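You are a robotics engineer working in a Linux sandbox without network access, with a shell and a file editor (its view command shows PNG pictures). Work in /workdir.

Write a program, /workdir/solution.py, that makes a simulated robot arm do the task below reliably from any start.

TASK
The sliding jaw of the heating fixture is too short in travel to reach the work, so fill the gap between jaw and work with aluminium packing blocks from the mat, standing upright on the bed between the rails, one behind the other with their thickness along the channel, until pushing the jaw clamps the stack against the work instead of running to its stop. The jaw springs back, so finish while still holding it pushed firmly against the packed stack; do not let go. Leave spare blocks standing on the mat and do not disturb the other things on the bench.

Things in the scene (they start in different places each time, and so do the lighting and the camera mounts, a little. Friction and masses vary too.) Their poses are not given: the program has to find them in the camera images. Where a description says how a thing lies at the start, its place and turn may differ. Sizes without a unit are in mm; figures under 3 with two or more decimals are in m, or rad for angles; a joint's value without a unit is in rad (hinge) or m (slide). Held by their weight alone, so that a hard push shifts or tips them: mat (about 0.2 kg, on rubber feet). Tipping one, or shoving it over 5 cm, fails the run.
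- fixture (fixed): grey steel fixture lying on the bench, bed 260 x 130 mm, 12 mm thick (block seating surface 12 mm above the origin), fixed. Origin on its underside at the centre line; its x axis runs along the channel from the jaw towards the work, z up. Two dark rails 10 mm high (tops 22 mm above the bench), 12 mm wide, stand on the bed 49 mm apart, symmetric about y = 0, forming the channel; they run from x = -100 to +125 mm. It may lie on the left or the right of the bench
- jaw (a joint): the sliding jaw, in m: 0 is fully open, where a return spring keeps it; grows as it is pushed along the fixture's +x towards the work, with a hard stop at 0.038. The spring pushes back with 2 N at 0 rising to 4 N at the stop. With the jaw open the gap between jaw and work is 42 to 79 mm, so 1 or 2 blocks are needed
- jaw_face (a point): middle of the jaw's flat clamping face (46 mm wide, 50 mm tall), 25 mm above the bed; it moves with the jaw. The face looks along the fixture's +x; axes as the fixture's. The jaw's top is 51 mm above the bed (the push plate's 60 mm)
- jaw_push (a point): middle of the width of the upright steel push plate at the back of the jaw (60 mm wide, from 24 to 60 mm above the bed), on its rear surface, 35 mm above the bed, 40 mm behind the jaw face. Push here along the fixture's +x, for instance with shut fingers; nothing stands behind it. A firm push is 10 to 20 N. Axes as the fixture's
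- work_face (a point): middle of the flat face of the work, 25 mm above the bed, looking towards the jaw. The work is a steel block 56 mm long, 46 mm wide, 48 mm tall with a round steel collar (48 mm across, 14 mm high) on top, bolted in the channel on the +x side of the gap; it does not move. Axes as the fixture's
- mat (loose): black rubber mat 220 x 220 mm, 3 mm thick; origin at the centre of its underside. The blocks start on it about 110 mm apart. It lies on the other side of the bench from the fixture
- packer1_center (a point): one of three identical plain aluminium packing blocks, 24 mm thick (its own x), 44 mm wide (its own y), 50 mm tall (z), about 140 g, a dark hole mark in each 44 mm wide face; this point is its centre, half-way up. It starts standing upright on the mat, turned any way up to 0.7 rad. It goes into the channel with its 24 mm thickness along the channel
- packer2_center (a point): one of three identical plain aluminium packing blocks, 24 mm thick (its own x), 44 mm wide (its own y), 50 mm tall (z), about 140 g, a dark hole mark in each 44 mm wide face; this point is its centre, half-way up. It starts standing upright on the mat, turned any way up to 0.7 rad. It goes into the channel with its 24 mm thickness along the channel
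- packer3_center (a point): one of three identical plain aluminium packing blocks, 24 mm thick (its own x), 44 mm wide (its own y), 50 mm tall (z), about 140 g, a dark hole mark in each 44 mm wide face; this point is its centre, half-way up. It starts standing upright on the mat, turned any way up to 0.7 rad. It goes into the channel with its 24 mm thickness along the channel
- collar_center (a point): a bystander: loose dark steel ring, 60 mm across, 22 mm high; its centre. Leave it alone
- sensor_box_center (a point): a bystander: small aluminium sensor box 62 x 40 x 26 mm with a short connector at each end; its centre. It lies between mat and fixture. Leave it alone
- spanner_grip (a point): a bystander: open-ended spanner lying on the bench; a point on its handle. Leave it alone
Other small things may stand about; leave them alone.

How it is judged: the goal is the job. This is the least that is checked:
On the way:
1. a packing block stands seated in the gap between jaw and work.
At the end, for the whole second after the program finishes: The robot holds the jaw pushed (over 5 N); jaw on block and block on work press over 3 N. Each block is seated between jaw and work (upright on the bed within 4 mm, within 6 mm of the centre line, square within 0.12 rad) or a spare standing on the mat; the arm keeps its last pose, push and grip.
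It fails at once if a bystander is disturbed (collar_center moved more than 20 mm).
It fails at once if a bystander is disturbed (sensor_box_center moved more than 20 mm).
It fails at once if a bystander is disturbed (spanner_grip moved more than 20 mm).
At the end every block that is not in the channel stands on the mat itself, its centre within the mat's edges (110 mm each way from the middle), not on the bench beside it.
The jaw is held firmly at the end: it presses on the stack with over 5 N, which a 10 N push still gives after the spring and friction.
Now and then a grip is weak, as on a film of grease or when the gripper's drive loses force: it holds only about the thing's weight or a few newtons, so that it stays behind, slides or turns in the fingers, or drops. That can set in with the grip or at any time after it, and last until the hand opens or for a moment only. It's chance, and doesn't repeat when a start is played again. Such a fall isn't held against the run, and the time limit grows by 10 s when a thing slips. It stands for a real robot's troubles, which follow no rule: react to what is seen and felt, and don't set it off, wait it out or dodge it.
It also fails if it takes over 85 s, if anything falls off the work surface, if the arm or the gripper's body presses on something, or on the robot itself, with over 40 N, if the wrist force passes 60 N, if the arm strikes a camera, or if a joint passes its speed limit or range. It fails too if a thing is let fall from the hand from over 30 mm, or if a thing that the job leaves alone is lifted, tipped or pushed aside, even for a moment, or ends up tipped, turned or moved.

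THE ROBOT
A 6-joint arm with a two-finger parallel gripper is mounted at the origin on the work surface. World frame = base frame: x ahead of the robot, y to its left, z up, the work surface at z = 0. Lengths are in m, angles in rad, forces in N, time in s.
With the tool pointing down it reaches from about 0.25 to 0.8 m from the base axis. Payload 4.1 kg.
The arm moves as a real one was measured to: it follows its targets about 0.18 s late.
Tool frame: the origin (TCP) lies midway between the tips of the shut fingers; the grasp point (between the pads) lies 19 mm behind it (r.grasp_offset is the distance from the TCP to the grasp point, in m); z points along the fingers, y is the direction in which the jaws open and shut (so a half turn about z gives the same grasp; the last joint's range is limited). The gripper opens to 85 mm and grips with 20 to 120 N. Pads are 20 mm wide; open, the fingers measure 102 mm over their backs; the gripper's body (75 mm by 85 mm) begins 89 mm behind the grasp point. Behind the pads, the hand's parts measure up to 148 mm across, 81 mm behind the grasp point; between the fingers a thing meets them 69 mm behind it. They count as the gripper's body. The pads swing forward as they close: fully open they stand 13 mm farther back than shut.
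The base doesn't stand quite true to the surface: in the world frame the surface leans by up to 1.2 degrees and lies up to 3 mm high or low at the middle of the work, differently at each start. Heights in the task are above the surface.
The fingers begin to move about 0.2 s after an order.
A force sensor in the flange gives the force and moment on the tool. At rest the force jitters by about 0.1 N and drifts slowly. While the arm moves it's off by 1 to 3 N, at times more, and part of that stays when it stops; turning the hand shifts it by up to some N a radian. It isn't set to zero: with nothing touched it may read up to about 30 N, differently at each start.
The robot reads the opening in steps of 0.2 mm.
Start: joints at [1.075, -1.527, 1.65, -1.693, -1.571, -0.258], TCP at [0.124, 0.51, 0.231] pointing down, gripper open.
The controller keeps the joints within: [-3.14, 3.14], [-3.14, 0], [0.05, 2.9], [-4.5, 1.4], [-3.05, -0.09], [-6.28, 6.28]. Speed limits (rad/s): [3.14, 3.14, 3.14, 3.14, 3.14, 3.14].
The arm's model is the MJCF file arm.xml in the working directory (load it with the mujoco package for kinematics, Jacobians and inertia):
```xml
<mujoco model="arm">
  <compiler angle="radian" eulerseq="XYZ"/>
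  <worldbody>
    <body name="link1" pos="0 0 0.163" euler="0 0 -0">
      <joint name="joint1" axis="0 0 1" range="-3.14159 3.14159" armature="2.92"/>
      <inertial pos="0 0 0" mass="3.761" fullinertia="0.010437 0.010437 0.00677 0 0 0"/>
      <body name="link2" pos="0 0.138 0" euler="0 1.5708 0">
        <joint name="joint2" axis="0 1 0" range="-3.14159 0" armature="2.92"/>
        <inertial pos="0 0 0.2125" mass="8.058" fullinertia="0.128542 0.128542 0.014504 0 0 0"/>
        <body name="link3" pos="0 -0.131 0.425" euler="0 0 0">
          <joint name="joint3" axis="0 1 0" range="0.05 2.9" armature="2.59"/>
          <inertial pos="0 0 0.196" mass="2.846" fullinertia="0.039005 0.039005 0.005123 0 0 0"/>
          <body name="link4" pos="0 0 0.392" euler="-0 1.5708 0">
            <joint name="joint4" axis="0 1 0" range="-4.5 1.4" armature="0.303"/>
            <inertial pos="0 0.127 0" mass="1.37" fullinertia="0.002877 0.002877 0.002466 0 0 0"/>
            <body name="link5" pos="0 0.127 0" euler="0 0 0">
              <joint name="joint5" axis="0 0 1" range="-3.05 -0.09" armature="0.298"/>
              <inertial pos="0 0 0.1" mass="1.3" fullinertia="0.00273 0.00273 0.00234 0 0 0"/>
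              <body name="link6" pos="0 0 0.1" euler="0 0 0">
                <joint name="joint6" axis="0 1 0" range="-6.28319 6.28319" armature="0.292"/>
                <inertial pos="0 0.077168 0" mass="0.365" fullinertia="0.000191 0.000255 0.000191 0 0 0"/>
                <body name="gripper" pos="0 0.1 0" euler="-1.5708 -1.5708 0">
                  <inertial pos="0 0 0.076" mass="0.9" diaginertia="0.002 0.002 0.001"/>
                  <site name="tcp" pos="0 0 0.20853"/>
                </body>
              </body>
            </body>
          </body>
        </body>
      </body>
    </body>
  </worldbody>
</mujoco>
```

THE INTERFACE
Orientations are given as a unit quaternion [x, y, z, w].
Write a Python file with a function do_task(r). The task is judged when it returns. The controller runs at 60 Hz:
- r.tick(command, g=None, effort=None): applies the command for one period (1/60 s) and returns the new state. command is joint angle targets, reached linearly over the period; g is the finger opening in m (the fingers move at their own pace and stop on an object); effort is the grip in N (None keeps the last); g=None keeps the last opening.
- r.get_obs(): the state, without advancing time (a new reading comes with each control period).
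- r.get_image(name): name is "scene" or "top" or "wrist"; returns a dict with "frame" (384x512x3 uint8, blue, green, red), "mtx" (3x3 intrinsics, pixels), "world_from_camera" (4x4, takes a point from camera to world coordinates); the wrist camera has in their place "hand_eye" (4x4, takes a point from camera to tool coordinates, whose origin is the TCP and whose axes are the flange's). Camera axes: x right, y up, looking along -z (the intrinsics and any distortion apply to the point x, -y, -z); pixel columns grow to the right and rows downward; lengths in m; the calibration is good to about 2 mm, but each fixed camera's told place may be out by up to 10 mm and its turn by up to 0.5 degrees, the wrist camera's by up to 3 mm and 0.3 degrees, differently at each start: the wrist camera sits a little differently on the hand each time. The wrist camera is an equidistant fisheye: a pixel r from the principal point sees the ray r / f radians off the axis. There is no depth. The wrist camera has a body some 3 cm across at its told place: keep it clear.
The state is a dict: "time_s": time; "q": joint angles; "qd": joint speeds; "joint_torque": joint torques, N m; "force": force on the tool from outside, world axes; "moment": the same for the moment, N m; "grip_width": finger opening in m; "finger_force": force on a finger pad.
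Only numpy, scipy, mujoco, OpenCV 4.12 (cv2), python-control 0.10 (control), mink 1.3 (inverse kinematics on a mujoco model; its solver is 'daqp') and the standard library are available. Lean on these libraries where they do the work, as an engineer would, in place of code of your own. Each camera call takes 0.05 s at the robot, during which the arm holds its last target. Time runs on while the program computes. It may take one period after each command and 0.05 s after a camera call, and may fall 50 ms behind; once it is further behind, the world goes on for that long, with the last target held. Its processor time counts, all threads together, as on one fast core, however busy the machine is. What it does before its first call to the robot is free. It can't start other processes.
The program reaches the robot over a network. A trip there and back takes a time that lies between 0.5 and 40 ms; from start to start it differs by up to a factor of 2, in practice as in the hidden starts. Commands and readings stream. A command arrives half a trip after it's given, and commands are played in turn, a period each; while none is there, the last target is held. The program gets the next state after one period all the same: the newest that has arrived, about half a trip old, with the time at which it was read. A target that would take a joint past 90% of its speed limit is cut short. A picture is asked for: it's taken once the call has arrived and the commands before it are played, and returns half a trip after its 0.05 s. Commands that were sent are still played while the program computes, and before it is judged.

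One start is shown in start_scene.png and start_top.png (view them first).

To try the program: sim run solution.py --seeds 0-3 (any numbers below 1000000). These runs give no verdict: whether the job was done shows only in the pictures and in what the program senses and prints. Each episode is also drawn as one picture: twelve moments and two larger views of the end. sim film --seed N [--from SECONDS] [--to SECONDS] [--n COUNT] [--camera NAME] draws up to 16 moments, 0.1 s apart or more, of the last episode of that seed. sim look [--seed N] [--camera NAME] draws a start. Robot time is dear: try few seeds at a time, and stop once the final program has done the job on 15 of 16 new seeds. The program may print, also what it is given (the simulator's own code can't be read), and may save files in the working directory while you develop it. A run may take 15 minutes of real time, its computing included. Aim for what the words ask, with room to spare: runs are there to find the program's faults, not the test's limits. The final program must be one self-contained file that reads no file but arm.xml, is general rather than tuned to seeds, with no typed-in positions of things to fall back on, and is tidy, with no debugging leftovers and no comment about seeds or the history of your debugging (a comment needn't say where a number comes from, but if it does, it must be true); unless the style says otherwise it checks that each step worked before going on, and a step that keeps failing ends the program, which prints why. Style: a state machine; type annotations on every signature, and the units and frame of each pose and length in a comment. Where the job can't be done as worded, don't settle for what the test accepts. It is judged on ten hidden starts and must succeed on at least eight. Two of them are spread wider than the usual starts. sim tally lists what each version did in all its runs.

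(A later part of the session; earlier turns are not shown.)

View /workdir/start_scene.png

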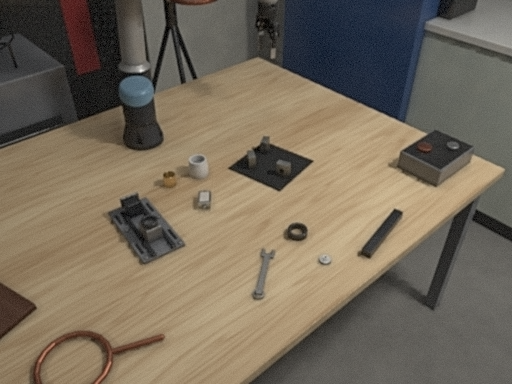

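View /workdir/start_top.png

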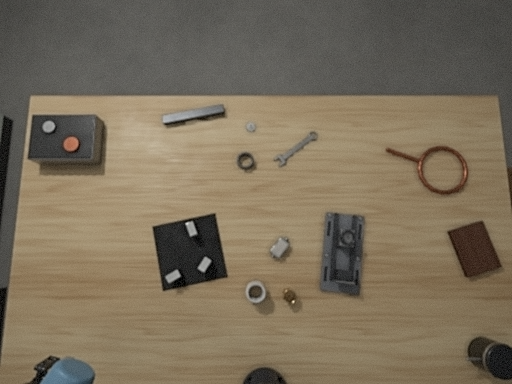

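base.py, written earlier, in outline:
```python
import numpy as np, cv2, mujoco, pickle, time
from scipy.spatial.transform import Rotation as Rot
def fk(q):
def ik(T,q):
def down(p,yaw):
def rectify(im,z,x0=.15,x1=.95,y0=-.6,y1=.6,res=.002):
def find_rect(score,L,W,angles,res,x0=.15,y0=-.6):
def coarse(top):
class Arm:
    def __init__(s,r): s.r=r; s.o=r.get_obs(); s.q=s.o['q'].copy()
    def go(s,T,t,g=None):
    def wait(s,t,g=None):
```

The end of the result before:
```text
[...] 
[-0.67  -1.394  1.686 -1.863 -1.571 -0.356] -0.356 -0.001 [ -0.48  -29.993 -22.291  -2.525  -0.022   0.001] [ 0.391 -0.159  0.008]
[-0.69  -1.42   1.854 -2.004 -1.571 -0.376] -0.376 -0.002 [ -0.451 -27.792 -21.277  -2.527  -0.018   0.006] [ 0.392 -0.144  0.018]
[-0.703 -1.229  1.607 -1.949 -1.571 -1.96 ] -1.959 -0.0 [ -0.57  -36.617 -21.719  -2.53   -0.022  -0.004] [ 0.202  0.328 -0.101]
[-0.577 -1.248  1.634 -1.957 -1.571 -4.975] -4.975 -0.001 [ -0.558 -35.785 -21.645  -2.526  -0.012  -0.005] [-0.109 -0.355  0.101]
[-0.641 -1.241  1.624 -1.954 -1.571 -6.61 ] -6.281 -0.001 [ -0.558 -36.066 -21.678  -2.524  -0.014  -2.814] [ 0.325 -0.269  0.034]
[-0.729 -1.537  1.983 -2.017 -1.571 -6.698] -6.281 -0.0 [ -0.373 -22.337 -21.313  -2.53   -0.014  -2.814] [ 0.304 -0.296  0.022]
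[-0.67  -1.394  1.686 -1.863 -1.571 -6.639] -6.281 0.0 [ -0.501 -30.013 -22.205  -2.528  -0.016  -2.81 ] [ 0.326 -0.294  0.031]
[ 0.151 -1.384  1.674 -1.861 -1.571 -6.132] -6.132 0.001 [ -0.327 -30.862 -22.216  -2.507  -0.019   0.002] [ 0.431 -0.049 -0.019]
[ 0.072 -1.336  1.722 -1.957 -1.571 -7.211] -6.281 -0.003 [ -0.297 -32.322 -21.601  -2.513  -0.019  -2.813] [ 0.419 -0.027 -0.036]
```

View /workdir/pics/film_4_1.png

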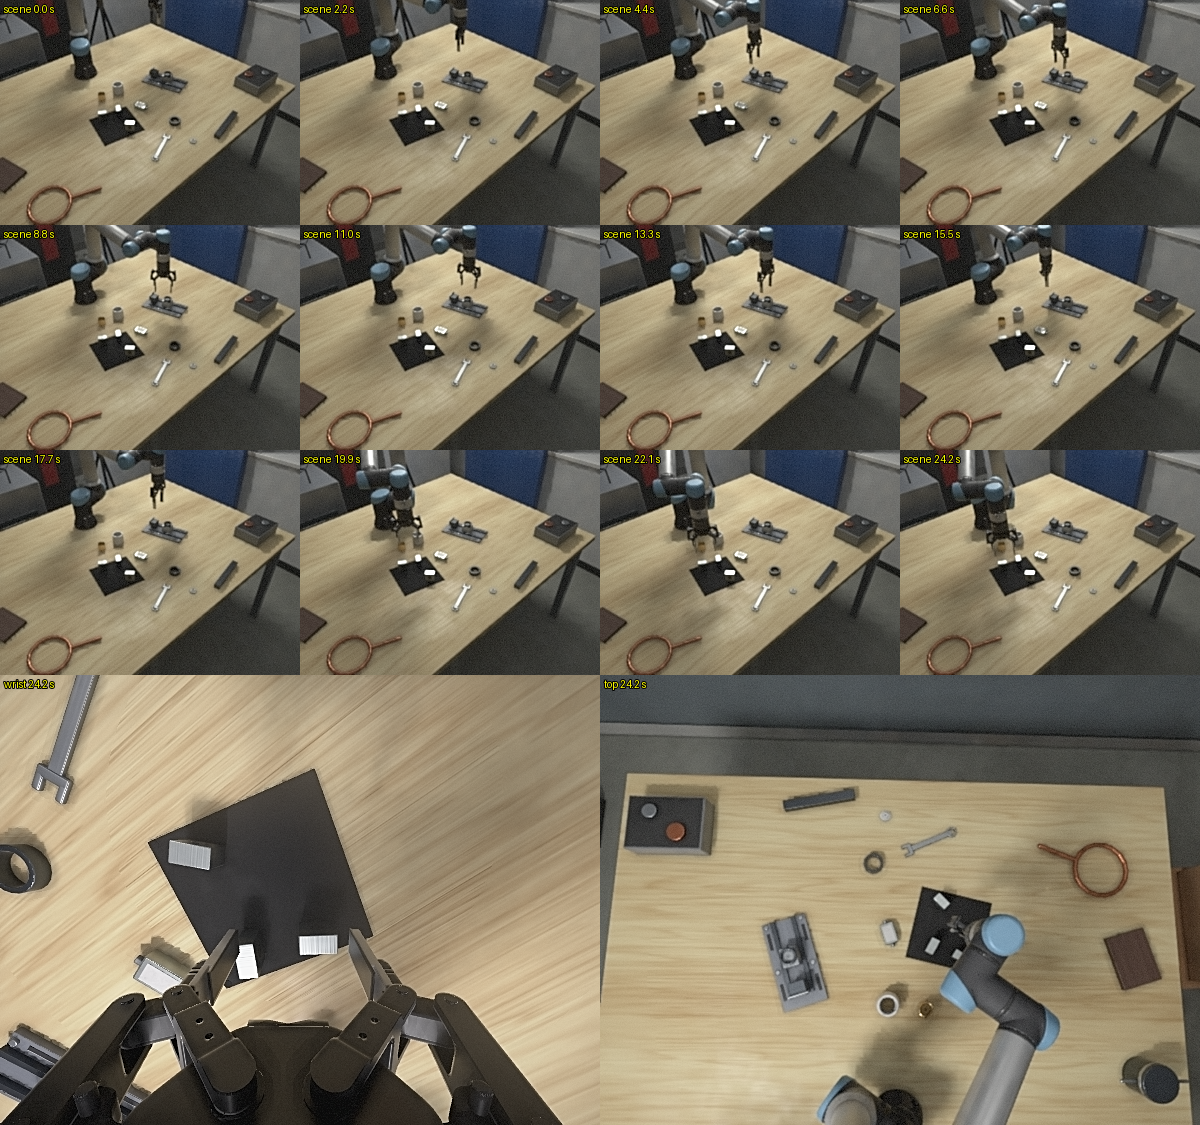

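```bash
cd /workdir; python -c "
import pickle,glob,cv2,numpy as np
R=[]
for k,p in enumerate(sorted(glob.glob('data/v_*'))):
    V=pickle.load(open(p,'rb'))[4]
    R.append(np.hstack([cv2.resize(V[2]['frame'][70:250,90:450],None,fx=2.5,fy=2.5,interpolation=cv2.INTER_CUBIC),cv2.resize(np.rot90(V[1]['frame'][0:270,180:360],-1).copy(),None,fx=2.5,fy=2.5,interpolation=cv2.INTER_CUBIC)]))
cv2.imwrite('m.png',cv2.convertScaleAbs(np.vstack(R),alpha=1.5))
"
```

View /workdir/m.png

View /workdir/m1.png

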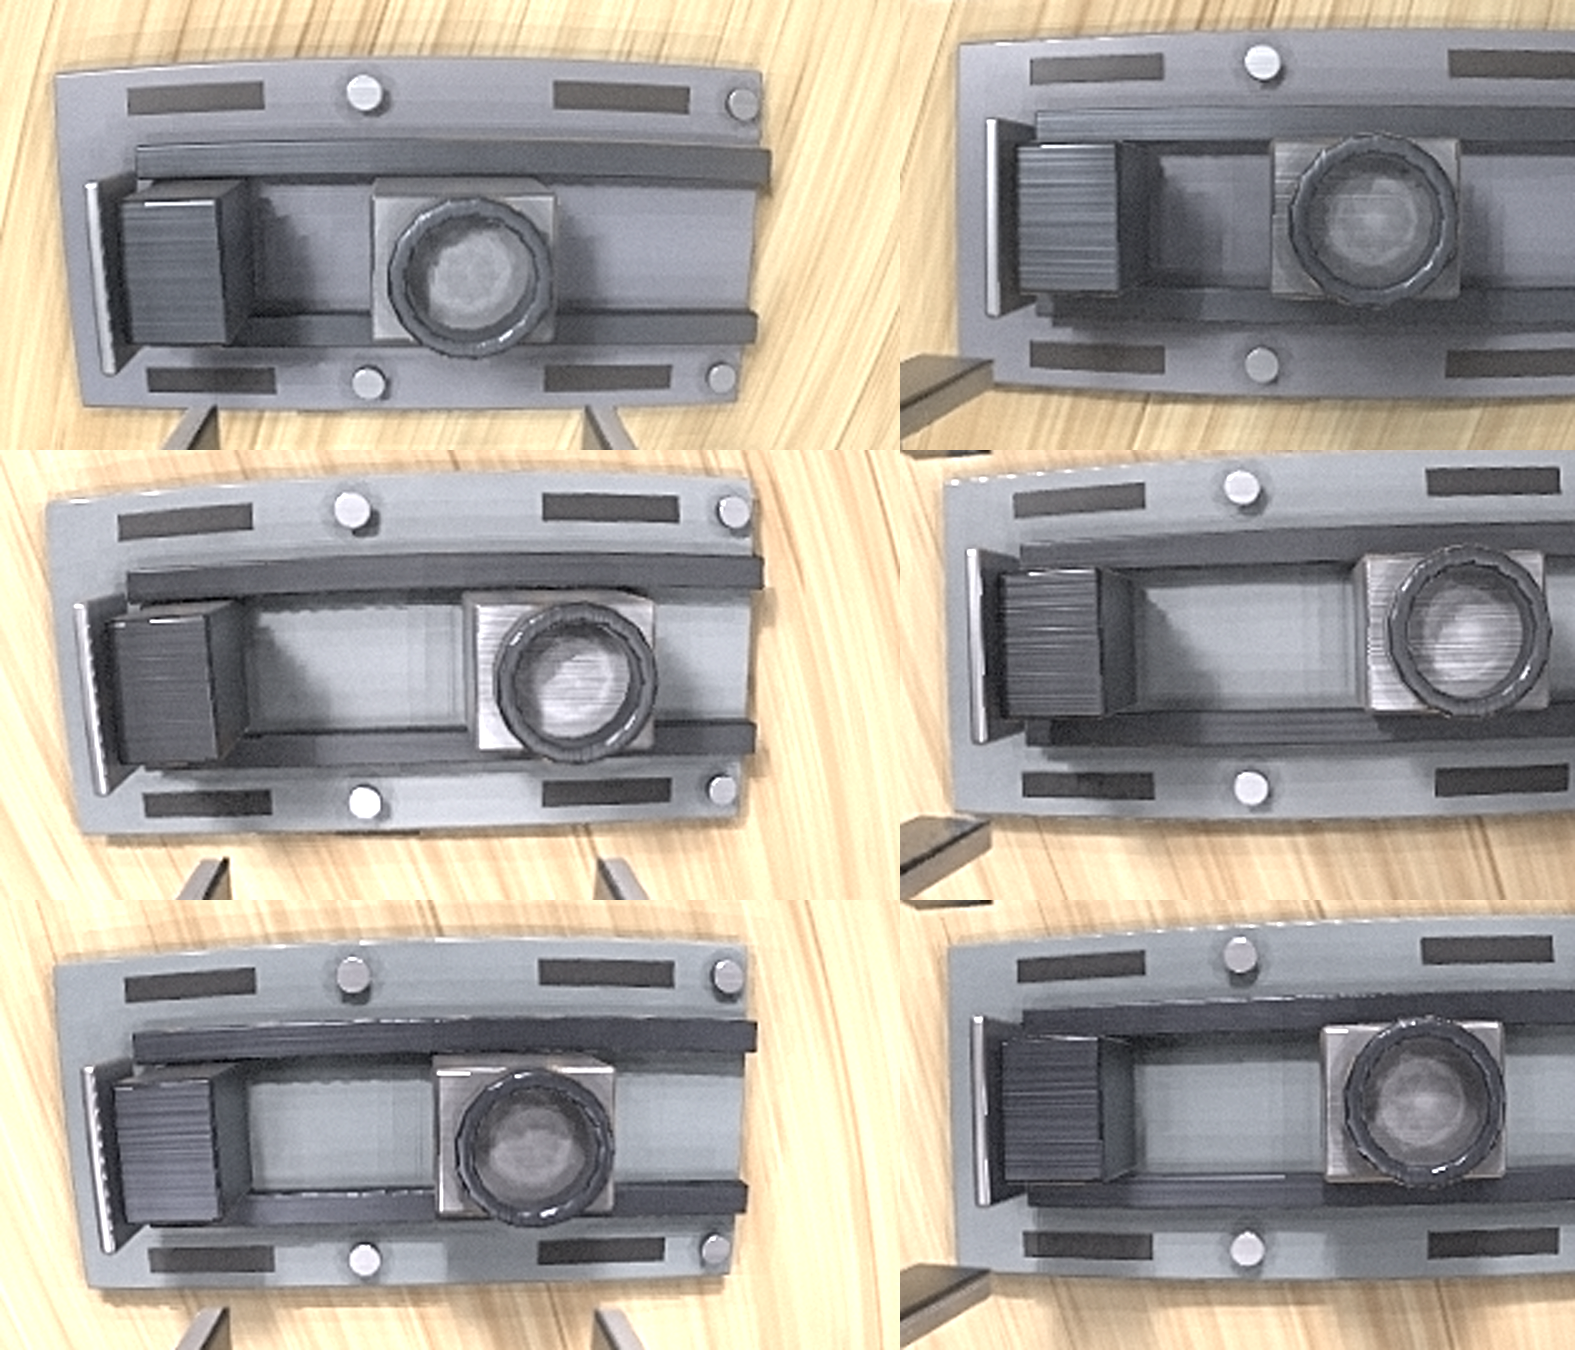

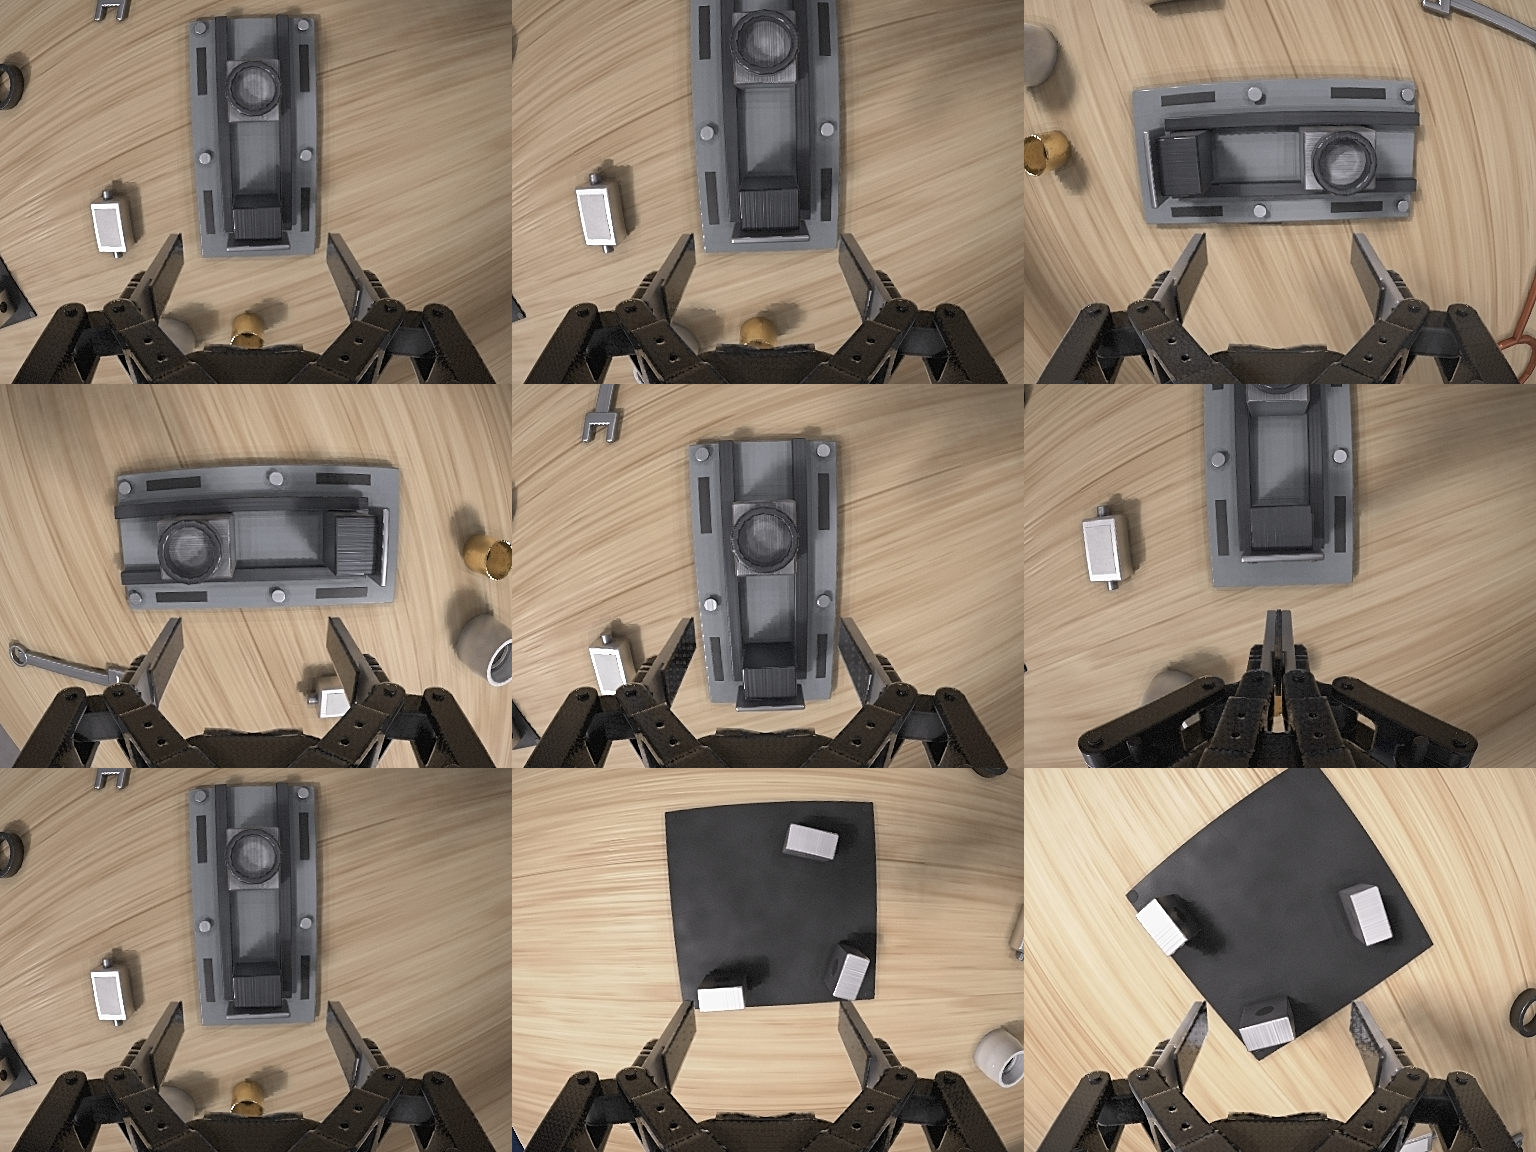

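```bash
cd /workdir; cat > ef.py <<'E'
from base import *
import glob
np.set_printoptions(precision=2,suppress=True,linewidth=200)
def mv(v):
    T=np.eye(4); T[:3,3]=v[:3]; T[:3,:3]=cv2.Rodrigues(np.array(v[3:6]))[0]; return T
def proj(v,he,P):
    W=v['T']@v['hand_eye']@he; c=(P-W[:3,3])@W[:3,:3]; r=np.hypot(c[...,0],c[...,1])+1e-12; k=np.arctan2(r,-c[...,2])/r; K=v['mtx']
    return np.stack([K[0,2]+K[0,0]*k*c[...,0],K[1,2]-K[1,1]*k*c[...,1]],-1)
def rect(x0,x1,y0,y1,z,step=.004):
    C=np.array([[x0,y0,z],[x1,y0,z],[x1,y1,z],[x0,y1,z]]); P=[];N=[]
    for i in range(4):
        a,b=C[i],C[(i+1)%4]; L=np.linalg.norm(b-a); n=max(2,int(L/step)); t=(b-a)/L
        P+=[a+t*s for s in np.linspace(.003,L-.003,n)]; N+=[np.cross(t,[0,0,1])]*n
    return np.array(P),np.array(N)
def tr(T,P): return P@T[:3,:3].T+T[:3,3]
def fit(V,F,P,N,ch,he0=np.zeros(6)):
    x=np.r_[np.zeros(6),he0]; sig=np.array([.02]*3+[.02,.02,.1]+[.002]*3+[.003]*3)
    for rng in (16,10,6,4,3,3):
        obs=[]
        for v in V:
            T=F@mv(x[:6]); u=proj(v,mv(x[6:]),tr(T,P)); n=proj(v,mv(x[6:]),tr(T,P+.001*N))-u; n/=np.linalg.norm(n,axis=1)[:,None]
            s=np.arange(-rng-1,rng+1.1,.5); U=(u[:,None]+s[:,None]*n[:,None]).astype('f4')
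            pr=np.where(ch[:,None]==0,cv2.remap(v['c'],U[...,0],U[...,1],1),cv2.remap(v['g'],U[...,0],U[...,1],1)); g=pr[:,2:]-pr[:,:-2]; k=g[:,1:-1].argmax(1)+1; i=np.arange(len(k))
            a,b,c=g[i,k-1],g[i,k],g[i,k+1]; d=s[k+1]+.5*np.clip(.5*(a-c)/(a-2*b+c-1e-9),-.5,.5)
            ok=(u[:,0]>5)&(u[:,0]<506)&(u[:,1]>5)&(u[:,1]<300)&~((u[:,1]>228)&((abs(abs(u[:,0]-256)-110)<45)))&(b>.02)
            obs.append((u+d[:,None]*n,n,ok))
        def res(x): return np.concatenate([((proj(v,mv(x[6:]),tr(F@mv(x[:6]),P))-m)*n).sum(1)[ok] for v,(m,n,ok) in zip(V,obs)])
        for it in range(4):
            r=res(x); J=np.stack([(res(x+1e-5*e)-r)/1e-5 for e in np.eye(12)],1); w=1/(1+(r/(rng/5))**2)
            x-=np.linalg.solve(J.T@(w[:,None]*J)+np.diag(sig**-2),J.T@(w*r)+x/sig**2)
    print(x*1e3,np.median(abs(r)).round(2),len(r)); return F@mv(x[:6]),x[6:]
def prep(v):
    I=cv2.GaussianBlur(v['frame'].astype('f4'),(0,0),.8); v['g']=np.log(I.mean(2)+10); v['c']=(I[...,2]-I[...,0])/(I.mean(2)+10)
def ortho(v,he,F,z,res=.00025):
    X,Y=np.meshgrid(np.arange(-.15,.15,res),np.arange(.075,-.075,-res)); U=proj(v,mv(he),tr(F,np.stack([X,Y,0*X+z],-1))).astype('f4')
    return cv2.remap(v['frame'],U[...,0],U[...,1],cv2.INTER_CUBIC)
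if __name__=='__main__':
  out=[]
  for p in sorted(glob.glob('data/v_*')):
    top,sc,m,f,V=pickle.load(open(p,'rb')); V=V[:5]; [prep(v) for v in V]
    P,N=rect(-.13,.13,-.065,.065,.012)
    F,he=fit(V,mv([f[1],f[2],0,0,0,f[3]]),P,N,np.zeros(len(P)))
    out.append((V,F,he))
  pickle.dump(out,open('data/fit.pkl','wb'))
  def grid(I):
    I=cv2.convertScaleAbs(I,alpha=1.5)
    for x in range(-140,150,10): cv2.line(I,(600+4*x,0),(600+4*x,15),(0,0,255)); cv2.putText(I,str(x),(585+4*x,28),0,.35,(0,0,255))
    return I
  V,F,he=out[1]
  cv2.imwrite('m.png',np.vstack([grid(np.mean([ortho(v,he,F,z) for v in V[:4]],0).astype('u1')) for z in (.012,.063)]))
E
python ef.py
```

View /workdir/m.png

```text
[  1.33 -11.65   0.21   9.05  25.42  -0.     2.81   2.17   0.59  -0.89  -0.37  -0.16] 0.2 814
[-3.99  0.69 -0.39  7.16  3.22 28.75  0.03  1.9   0.52  1.03 -1.82 -0.16] 0.18 847
[-5.46 -3.63 -7.17 12.31 -9.17 27.68 -0.1   2.26  0.69  1.09  0.12  2.5 ] 0.25 861
```

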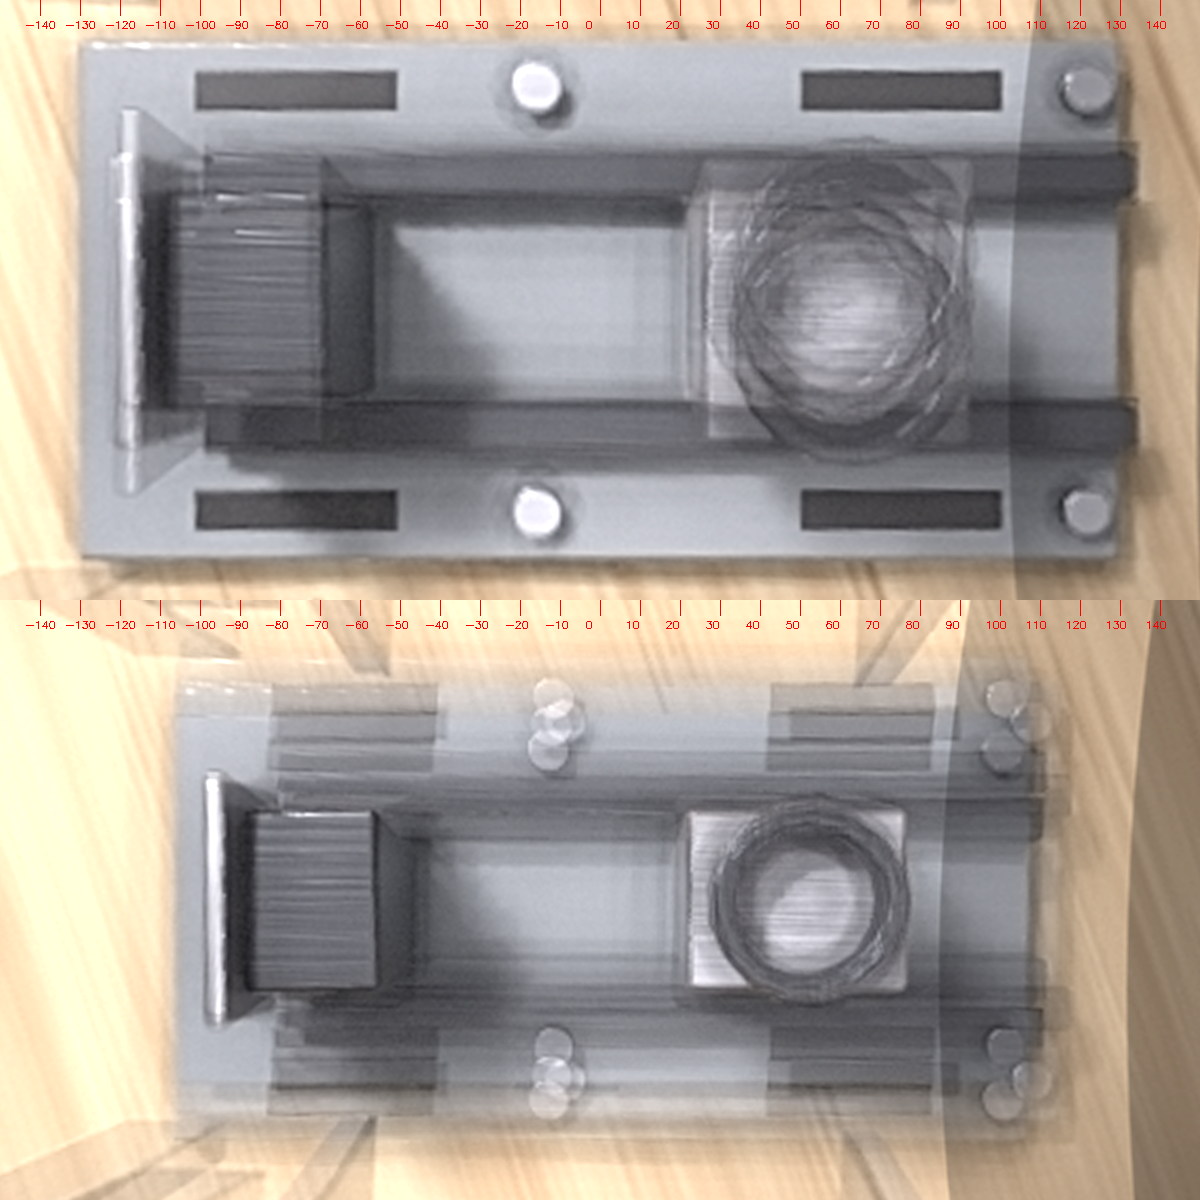

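```bash
cd /workdir; cat > e2.py <<'E'
from ef import *
def model(a,b,c,d,bed=False):
    L=[rect(min(sx*a,sx*b),max(sx*a,sx*b),min(sy*c,sy*d),max(sy*c,sy*d),.012) for sx in(1,-1) for sy in(1,-1)]
    ch=[np.ones(len(l[0])) for l in L]
    if bed: L.append(rect(-.13,.13,-.065,.065,.012)); ch.append(np.zeros(len(L[-1][0])))
    return np.vstack([l[0] for l in L]),np.vstack([l[1] for l in L]),np.concatenate(ch)
out=[];im=[]
for V,F,he in pickle.load(open('data/fit.pkl','rb')):
    print(V[0]['hand_eye'][:3,3]*1e3,V[0]['mtx'][:2].ravel())
    for mm in (model(.05,.1,.047,.057),model(.0505,.1005,.0475,.0575),model(.05,.1,.047,.057,True)):
        for sub in ([0,1,2,3,4],[0,2,3],[1,2]):
            fit([V[i] for i in sub],F,*mm)
    F2,he2=fit(V,F,*model(.05,.1,.047,.057)); out.append((V,F2,he2))
    def grid(I):
        I=cv2.convertScaleAbs(I,alpha=1.5)
        for x in range(-140,150,10): cv2.line(I,(600+4*x,290),(600+4*x,310),(0,0,255)); cv2.putText(I,str(x),(585+4*x,328),0,.35,(0,0,255))
        return I
    im.append(np.vstack([grid(np.mean([ortho(v,he2,F2,z) for v in V[:4]],0).astype('u1'))[a:b] for z,a,b in ((.012,30,340),(.0615,200,400))]))
cv2.imwrite('m.png',np.vstack(im))
pickle.dump(out,open('data/fit2.pkl','wb'))
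E
python e2.py
```

View /workdir/m.png

```text
[  78.87    1.95 -188.57] [327.2    0.   257.51   0.   327.2  193.85]
[-0.54  0.21  3.13 -4.8  -6.57  0.57  2.8   1.35  0.34  1.69 -0.46 -0.26] 0.12 539
[-0.56  0.2   3.14 -4.63 -6.66  1.28  2.55  1.4   0.35  1.53 -1.22  0.26] 0.1 336
[-0.56  0.14  3.1  -5.92 -5.38  0.44  2.54  1.46  0.37  1.08 -1.62 -0.41] 0.1 214
[-0.47  0.08  0.62 -3.53 -6.33  0.49  2.79  1.71  0.46  1.63 -0.64 -0.36] 0.12 540
[-0.46  0.08  0.6  -3.66 -6.58  1.21  2.54  1.82  0.49  1.23 -1.36  0.2 ] 0.1 336
[-0.38 -0.11  0.66 -2.92 -5.46  0.51  2.71  1.57  0.42  1.38 -1.66 -0.42] 0.11 214
[-0.07 -0.    0.62 -6.25 -4.18  0.34  3.05  1.89  0.51  0.21  0.18  0.32] 0.35 1355
[-0.06 -0.01  0.38 -6.79 -1.41  0.86  2.56  2.16  0.59 -0.66 -1.2   0.43] 0.34 877
[-0.15 -0.06  0.35 -6.02 -4.3  -0.09  2.45  1.8   0.49  0.35 -1.89 -0.51] 0.36 513
[-0.54  0.21  3.13 -4.8  -6.57  0.57  2.8   1.35  0.34  1.69 -0.46 -0.26] 0.12 539
[  78.87    1.95 -188.57] [327.2    0.   257.51   0.   327.2  193.85]
[-0.31  0.03  2.09  2.52  3.03  0.34  0.02  1.68  0.44  1.99 -1.45 -0.47] 0.22 557
[-0.33  0.04  2.1   2.94  3.03  0.57  0.19  1.66  0.43  2.06 -1.05 -0.24] 0.21 336
[-0.32 -0.01  2.14  1.33  5.32  0.11  0.31  1.86  0.49  1.14 -0.59 -0.25] 0.2 221
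[-0.34  0.03 -0.36  2.76  3.88  0.52 -0.05  2.03  0.56  1.89 -1.72 -0.31] 0.18 558
[-0.33  0.03 -0.32  2.57  3.8   0.51  0.16  2.08  0.57  1.69 -1.19 -0.26] 0.17 336
[-0.23 -0.17 -0.23  4.38  6.27 -0.14  0.43  1.99  0.55  1.28 -0.74 -0.29] 0.15 222
[-0.04  0.    0.45  0.18 -0.92  0.06 -0.09  1.95  0.53  1.03 -2.08 -0.38] 0.28 1404
[-0.06  0.01  0.41 -0.45 -0.77  0.65  0.22  2.04  0.55  0.76 -1.38  0.38] 0.27 918
[ 0.02 -0.28  0.5  -0.65  0.42 -0.26  0.48  1.71  0.46  0.84 -1.09 -0.37] 0.28 551
[-0.31  0.03  2.09  2.52  3.03  0.34  0.02  1.68  0.44  1.99 -1.45 -0.47] 0.22 557
[  78.87    1.95 -188.58] [327.2    0.   257.51   0.   327.2  193.85]
[ 0.26 -0.21  2.67 -0.69 11.65 -0.61  0.15  1.99  0.52  2.29  1.06  2.12] 0.3 530
[ 0.25 -0.21  2.7   0.08 10.96 -2.2   0.06  2.03  0.53  2.07  1.07  0.65] 0.28 336
[ 0.08 -0.31  2.46 -4.58 10.91 -2.58 -0.18  2.05  0.53  1.71  0.25 -0.05] 0.29 224
[ 0.27 -0.26  0.24  0.13 11.74 -0.14  0.24  2.41  0.66  1.93  1.17  2.77] 0.26 530
[ 0.23 -0.26  0.22  0.32 11.53 -2.28  0.04  2.47  0.67  1.7   1.    0.65] 0.25 336
[ 0.25 -0.51  0.15 -0.1  11.04 -2.65 -0.03  2.2   0.6   1.74  0.18 -0.07] 0.24 224
[ 0.3  -0.06  0.6   4.27  1.24  0.41  0.16  2.26  0.61  1.38  0.9   3.28] 0.32 1393
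[ 0.14 -0.08  0.34  1.13  0.82 -1.76 -0.28  2.3   0.63  1.28  0.16  0.59] 0.36 918
[ 0.4  -0.35  0.63 -0.14  2.89 -2.1  -0.12  1.92  0.52  1.53 -0.16 -0.15] 0.33 560
[ 0.26 -0.21  2.67 -0.69 11.65 -0.61  0.15  1.99  0.52  2.29  1.06  2.12] 0.3 530
```

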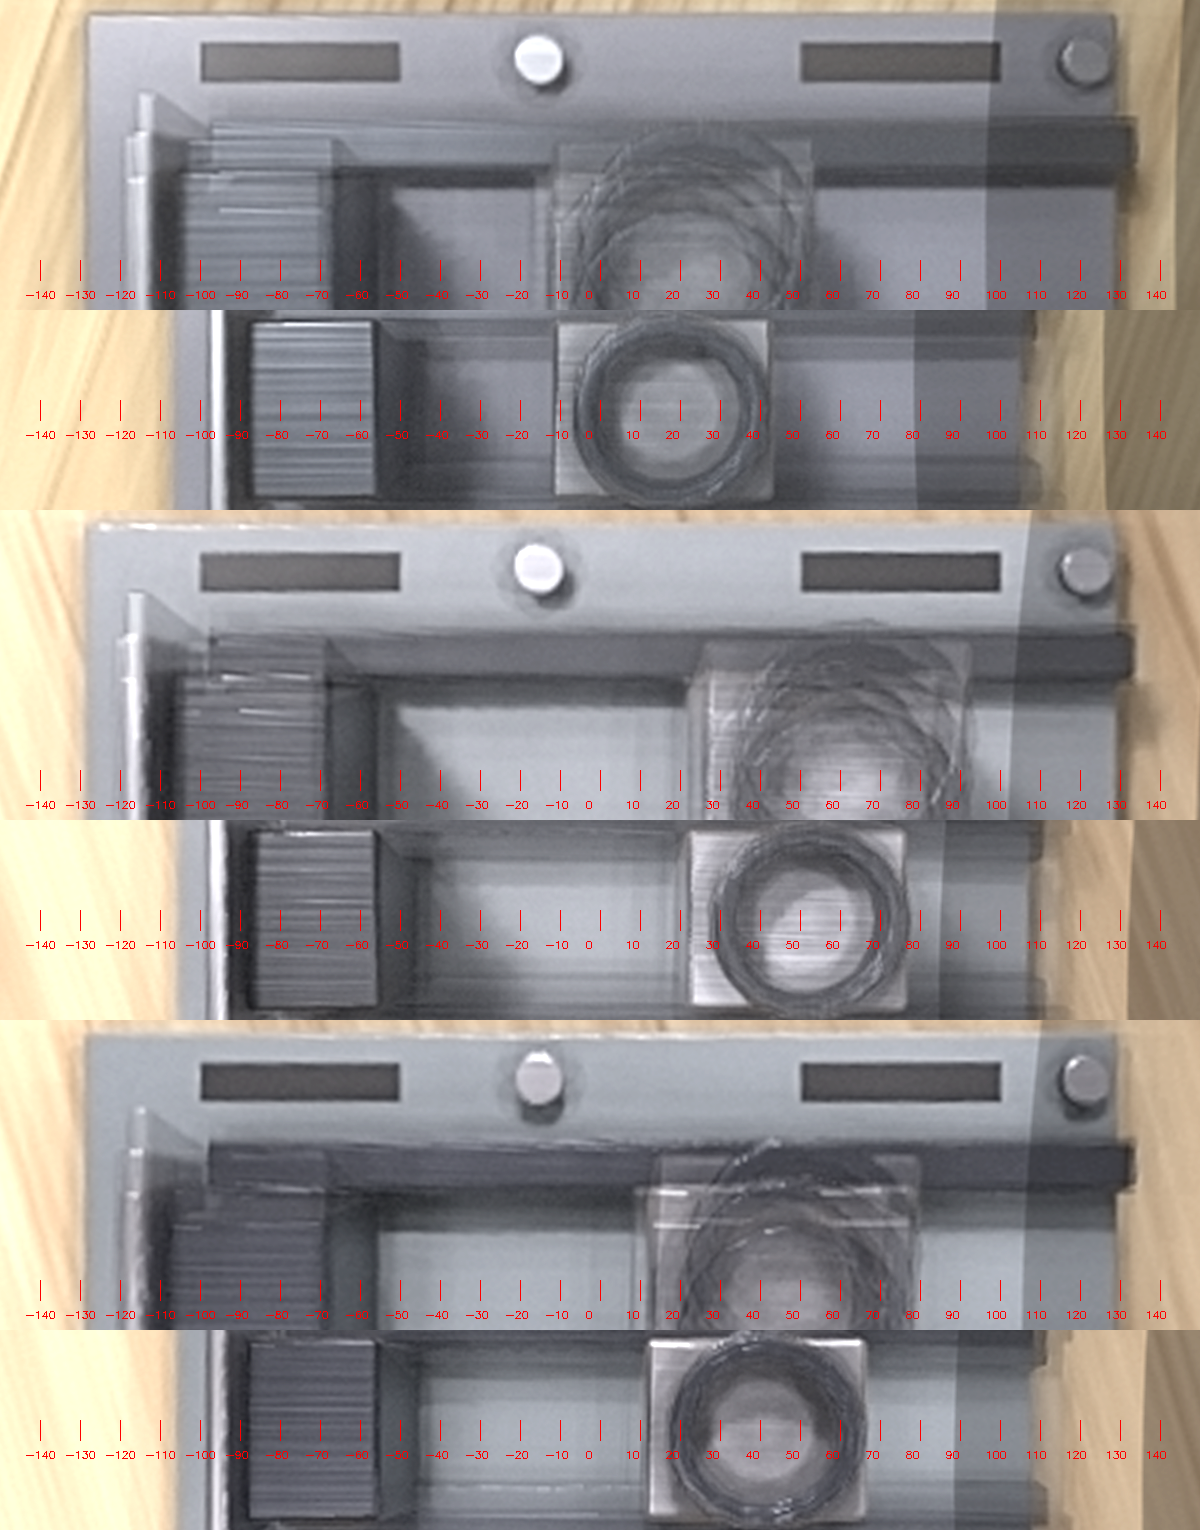

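```bash
cd /workdir; cat > e3.py <<'E'
from ef import *
from scipy.optimize import least_squares
def model(a,b,c,d,z,bl,bw):
    L=[]
    def rc(x0,x1,y0,y1,z,nx,ny):
        C=np.array([[x0,y0,z],[x1,y0,z],[x1,y1,z],[x0,y1,z]]); P=[];N=[]
        for i in range(4):
            a,b=C[i],C[(i+1)%4]; L=np.linalg.norm(b-a); t=(b-a)/L;n=(nx,ny)[i%2]
            P+=[a+t*s for s in np.linspace(.003,L-.003,n)]; N+=[np.cross(t,[0,0,1])]*n
        return np.array(P),np.array(N)
    L=[rc(min(sx*a,sx*b),max(sx*a,sx*b),min(sy*c,sy*d),max(sy*c,sy*d),z,10,3) for sx in(1,-1) for sy in(1,-1)]
    ch=[np.ones(len(l[0])) for l in L]
    L.append(rc(-bl,bl,-bw,bw,.012,20,10)); ch.append(np.zeros(len(L[-1][0])))
    return np.vstack([l[0] for l in L]),np.vstack([l[1] for l in L]),np.concatenate(ch)
def proj2(v,he,P,k):
    u=proj(v,he,P)-v['mtx'][:2,2]; r2=(u**2).sum(-1,keepdims=True)/327**2
    return u*(1+k[0]+k[3]*r2)+v['mtx'][:2,2]+k[1:3]*1000
g0=np.array([.05,.1,.047,.057,.012,.1285,.064])
for V,F,he in pickle.load(open('data/fit2.pkl','rb')):
    P,N,ch=model(*g0); obs=[]; rng=2
    for v in V:
            u=proj(v,mv(he),tr(F,P)); n=proj(v,mv(he),tr(F,P+.001*N))-u; n/=np.linalg.norm(n,axis=1)[:,None]
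            s=np.arange(-rng-1,rng+1.1,.5); U=(u[:,None]+s[:,None]*n[:,None]).astype('f4')
            pr=np.where(ch[:,None]==0,cv2.remap(v['c'],U[...,0],U[...,1],1),cv2.remap(np.exp(v['g'])/100,U[...,0],U[...,1],1)); g=pr[:,2:]-pr[:,:-2]; k=g[:,1:-1].argmax(1)+1; i=np.arange(len(k))
            a,b,c=g[i,k-1],g[i,k],g[i,k+1]; d=s[k+1]+.5*np.clip(.5*(a-c)/(a-2*b+c-1e-9),-.5,.5)
            ok=(u[:,0]>5)&(u[:,0]<506)&(u[:,1]>5)&(u[:,1]<300)&~((u[:,1]>228)&((abs(abs(u[:,0]-256)-110)<45)))&(b>.02)
            obs.append((u+d[:,None]*n,n,ok))
    for ks in (1e-5,.02):
        sig=np.array([.02]*6+[.002]*3+[.003]*3+[ks]*4+[.003]*4+[1e-5]+[.003]*2)
        def res(x):
            P=model(*(g0+x[16:]))[0]
            return np.concatenate([((proj2(v,mv(x[6:12]),tr(F@mv(x[:6]),P),x[12:16])-m)*n).sum(1)[ok] for v,(m,n,ok) in zip(V,obs)]+[.3*x/sig])
        s=least_squares(res,np.r_[np.zeros(6),he,np.zeros(11)],loss='soft_l1',f_scale=.3,x_scale=sig)
        print(s.x[:6]*1e3,s.x[6:12]*1e3,s.x[12:16]*1e3,(s.x[16:]+g0)*1e3,np.median(abs(s.fun)).round(3))
E
python e3.py
```

```text
[ 0.06 -0.06 -0.47 -2.65 -1.08 -0.03] [3.25 1.51 0.34 1.14 0.87 0.25] [0. 0. 0. 0.] [ 50.03 100.21  47.07  57.13  12.   128.92  64.32] 0.161
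[ 0.07 -0.05 -1.12 -2.95 -1.01 -0.15] [ 3.48  1.47  0.34  0.17 -2.74 -0.07] [2.06 1.41 0.54 0.78] [ 50.03 100.2   47.06  57.12  12.   128.88  64.32] 0.16
[ 0.07 -0.02 -0.5  -2.17 -4.16 -0.04] [-0.37  1.69  0.36  1.83 -2.82 -0.61] [0. 0. 0. 0.] [ 50.14 100.3   47.13  57.07  12.   129.26  64.68] 0.16
[ 0.08 -0.03 -0.94 -2.63 -4.08 -0.11] [-0.19  1.43  0.33  0.1  -6.16 -0.88] [0.91 1.27 0.95 2.27] [ 50.15 100.29  47.14  57.08  12.   129.24  64.69] 0.158
[-0.01  0.04 -1.28  4.17 -4.61  1.15] [0.53 2.68 0.47 0.3  1.88 3.64] [-0.  0.  0. -0.] [ 50.22 100.36  47.3   57.12  12.   129.02  64.76] 0.163
[-0.    0.06 -0.    3.88 -4.34  0.97] [ 0.77  2.41  0.43 -0.44 -1.35  3.3 ] [-3.9   1.29  0.17 -0.54] [ 50.22 100.38  47.3   57.12  12.   129.05  64.76] 0.163
```

```bash
cd /workdir; cat > e4.py <<'E'
from ef import *
rows=[]
for V,F,he in pickle.load(open('data/fit2.pkl','rb')):
    for z in (.063,.072,.074):
        I=np.mean([ortho(v,he,F,z) for v in V[:5]],0)
        p=I[280:320].mean((0,2)); p=cv2.GaussianBlur(p[None],(0,0),2)[0]; g=np.gradient(np.log(p)); x=np.arange(1200)/4-150
        k=[i for i in range(150,950) if abs(g[i])>.008 and abs(g[i])>=abs(g[i-3:i+4]).max()]
        print(z,[(float(x[i]),int(g[i]*1000)) for i in k])
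    rows.append(cv2.convertScaleAbs(I[150:450],alpha=1.6))
cv2.imwrite('m.png',np.vstack(rows))
E
python e4.py
```

View /workdir/m.png

```text
0.063 [(-110.25, -9), (-106.0, -10), (-100.25, -20), (-96.5, 60), (-93.25, -131), (-89.5, -20), (-86.5, 99), (-56.0, -126), (-48.75, -9), (-46.0, 9), (-43.5, 17), (-36.25, 10), (-32.75, 20), (-28.25, 11), (-12.25, -41), (-11.0, 42), (-9.75, -16), (-8.75, 14), (-6.75, -84), (-4.0, -34), (-0.25, 28), (5.0, 41), (29.25, -21), (34.0, -28), (37.25, 23), (39.0, -26), (40.75, -16), (42.25, 31), (49.25, 8), (52.0, 10), (54.0, 10), (57.0, 8), (78.0, -38)]
0.072 [(-106.25, -10), (-102.0, -11), (-94.5, -31), (-93.0, 78), (-89.5, -141), (-85.5, -20), (-83.5, 86), (-79.75, 11), (-54.25, -81), (-50.75, -40), (-47.75, -8), (-44.25, 8), (-41.5, 22), (-35.25, 10), (-29.0, 19), (-26.5, 11), (-12.0, -27), (-11.0, 22), (-8.75, 10), (-6.75, -111), (-5.5, 72), (-2.25, -51), (-0.75, 27), (4.5, 35), (9.0, 8), (11.0, 10), (28.5, -21), (32.25, -20), (34.25, -41), (35.75, 43), (37.25, -31), (38.5, -37), (40.25, 42), (44.75, 17), (50.25, 11), (53.25, 13), (56.25, 9), (74.75, -39)]
0.074 [(-105.5, -11), (-101.0, -11), (-93.75, -24), (-92.25, 63), (-88.5, -129), (-82.75, 84), (-78.25, 12), (-53.75, -76), (-49.5, -40), (-41.0, 22), (-34.5, 10), (-30.25, 9), (-28.0, 17), (-25.5, 9), (-12.0, -25), (-11.0, 21), (-8.75, 12), (-6.5, -93), (-5.25, 50), (-2.0, -48), (-0.5, 16), (4.25, 38), (11.25, 12), (28.25, -17), (32.0, -21), (34.25, -30), (35.5, 27), (38.25, -35), (39.75, 37), (45.0, 16), (50.5, 10), (53.0, 12), (55.75, 9), (74.0, -38)]
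0.063 [(-108.5, -11), (-105.25, -15), (-100.75, -13), (-97.0, 52), (-92.5, -153), (-89.5, -22), (-88.0, -21), (-85.5, 95), (-56.0, -90), (-49.75, -9), (-47.25, -15), (-45.25, 26), (-42.0, 24), (-35.0, 10), (-31.75, 18), (-28.75, 10), (16.5, 8), (18.25, -23), (19.75, 11), (21.5, -29), (22.75, 36), (25.0, -17), (27.25, -53), (31.25, -15), (34.0, 20), (38.5, 37), (43.25, 9), (45.75, 10), (63.25, -22), (67.75, -76), (71.75, 23), (77.0, 65), (84.5, -39), (86.75, 8)]
0.072 [(-104.5, -9), (-100.75, -15), (-94.25, -36), (-92.75, 49), (-88.75, -168), (-84.5, -16), (-82.0, 82), (-78.75, 16), (-53.75, -75), (-52.25, 33), (-50.75, -13), (-49.0, -26), (-45.5, -14), (-43.5, 22), (-40.0, 27), (-34.75, 9), (-33.0, 8), (-27.25, 19), (-23.75, 8), (13.75, -9), (17.5, -18), (20.5, -21), (22.0, 23), (27.25, -104), (28.5, 46), (31.5, -32), (33.0, 20), (37.25, 32), (44.25, 10), (61.25, -13), (65.25, -42), (68.0, -42), (69.5, 43), (72.5, -40), (74.0, 83), (77.5, 12), (81.5, -43), (85.25, 8)]
0.074 [(-103.5, -9), (-99.75, -14), (-93.5, -27), (-92.0, 40), (-88.0, -142), (-83.5, -10), (-81.25, 81), (-77.5, 16), (-53.25, -73), (-51.5, 30), (-49.75, -16), (-47.75, -28), (-45.0, -13), (-43.0, 21), (-39.5, 29), (-34.0, 9), (-26.25, 17), (13.5, -8), (17.5, -17), (19.0, 8), (20.25, -19), (21.75, 20), (23.5, 10), (27.25, -81), (31.25, -26), (33.0, 9), (37.0, 34), (43.75, 10), (60.5, -12), (64.5, -44), (67.75, -29), (69.25, 26), (72.0, -36), (73.5, 78), (77.5, 12), (80.75, -43), (84.0, 9)]
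0.063 [(-109.0, -8), (-105.5, -20), (-100.25, -23), (-98.0, -42), (-96.5, 75), (-92.5, -141), (-89.25, -32), (-87.0, 82), (-56.25, -80), (-54.75, 54), (-46.75, -14), (-45.0, 48), (-42.0, 27), (-32.5, 13), (11.25, -49), (12.5, 52), (14.5, -20), (17.25, -70), (20.25, -19), (22.5, -10), (27.5, 50), (53.0, -41), (56.5, -11), (61.5, 14), (63.5, 28), (66.0, 52)]
0.072 [(-104.5, -8), (-101.25, -19), (-94.0, -76), (-92.5, 80), (-88.75, -155), (-85.25, -26), (-83.5, 81), (-54.0, -73), (-52.25, 52), (-50.0, -10), (-45.25, -13), (-43.0, 41), (-39.75, 28), (-28.25, 16), (10.75, -29), (12.25, 27), (17.0, -144), (18.25, 75), (19.75, -37), (21.5, -13), (22.75, 13), (27.0, 49), (51.75, -36), (58.0, -41), (59.25, 54), (60.75, -21), (63.5, 119), (71.75, 8), (85.0, -37)]
0.074 [(-103.5, -9), (-100.25, -18), (-93.0, -57), (-91.5, 59), (-87.75, -140), (-82.75, 80), (-53.5, -73), (-51.75, 47), (-49.0, -10), (-47.5, -8), (-45.0, -13), (-42.5, 40), (-39.25, 29), (-27.5, 17), (10.75, -30), (12.0, 30), (14.0, 9), (17.0, -125), (19.75, -30), (21.75, -15), (26.75, 46), (51.25, -31), (56.0, 8), (57.5, -39), (59.0, 49), (63.25, 118), (71.75, 8), (74.75, 8), (84.25, -35)]
```

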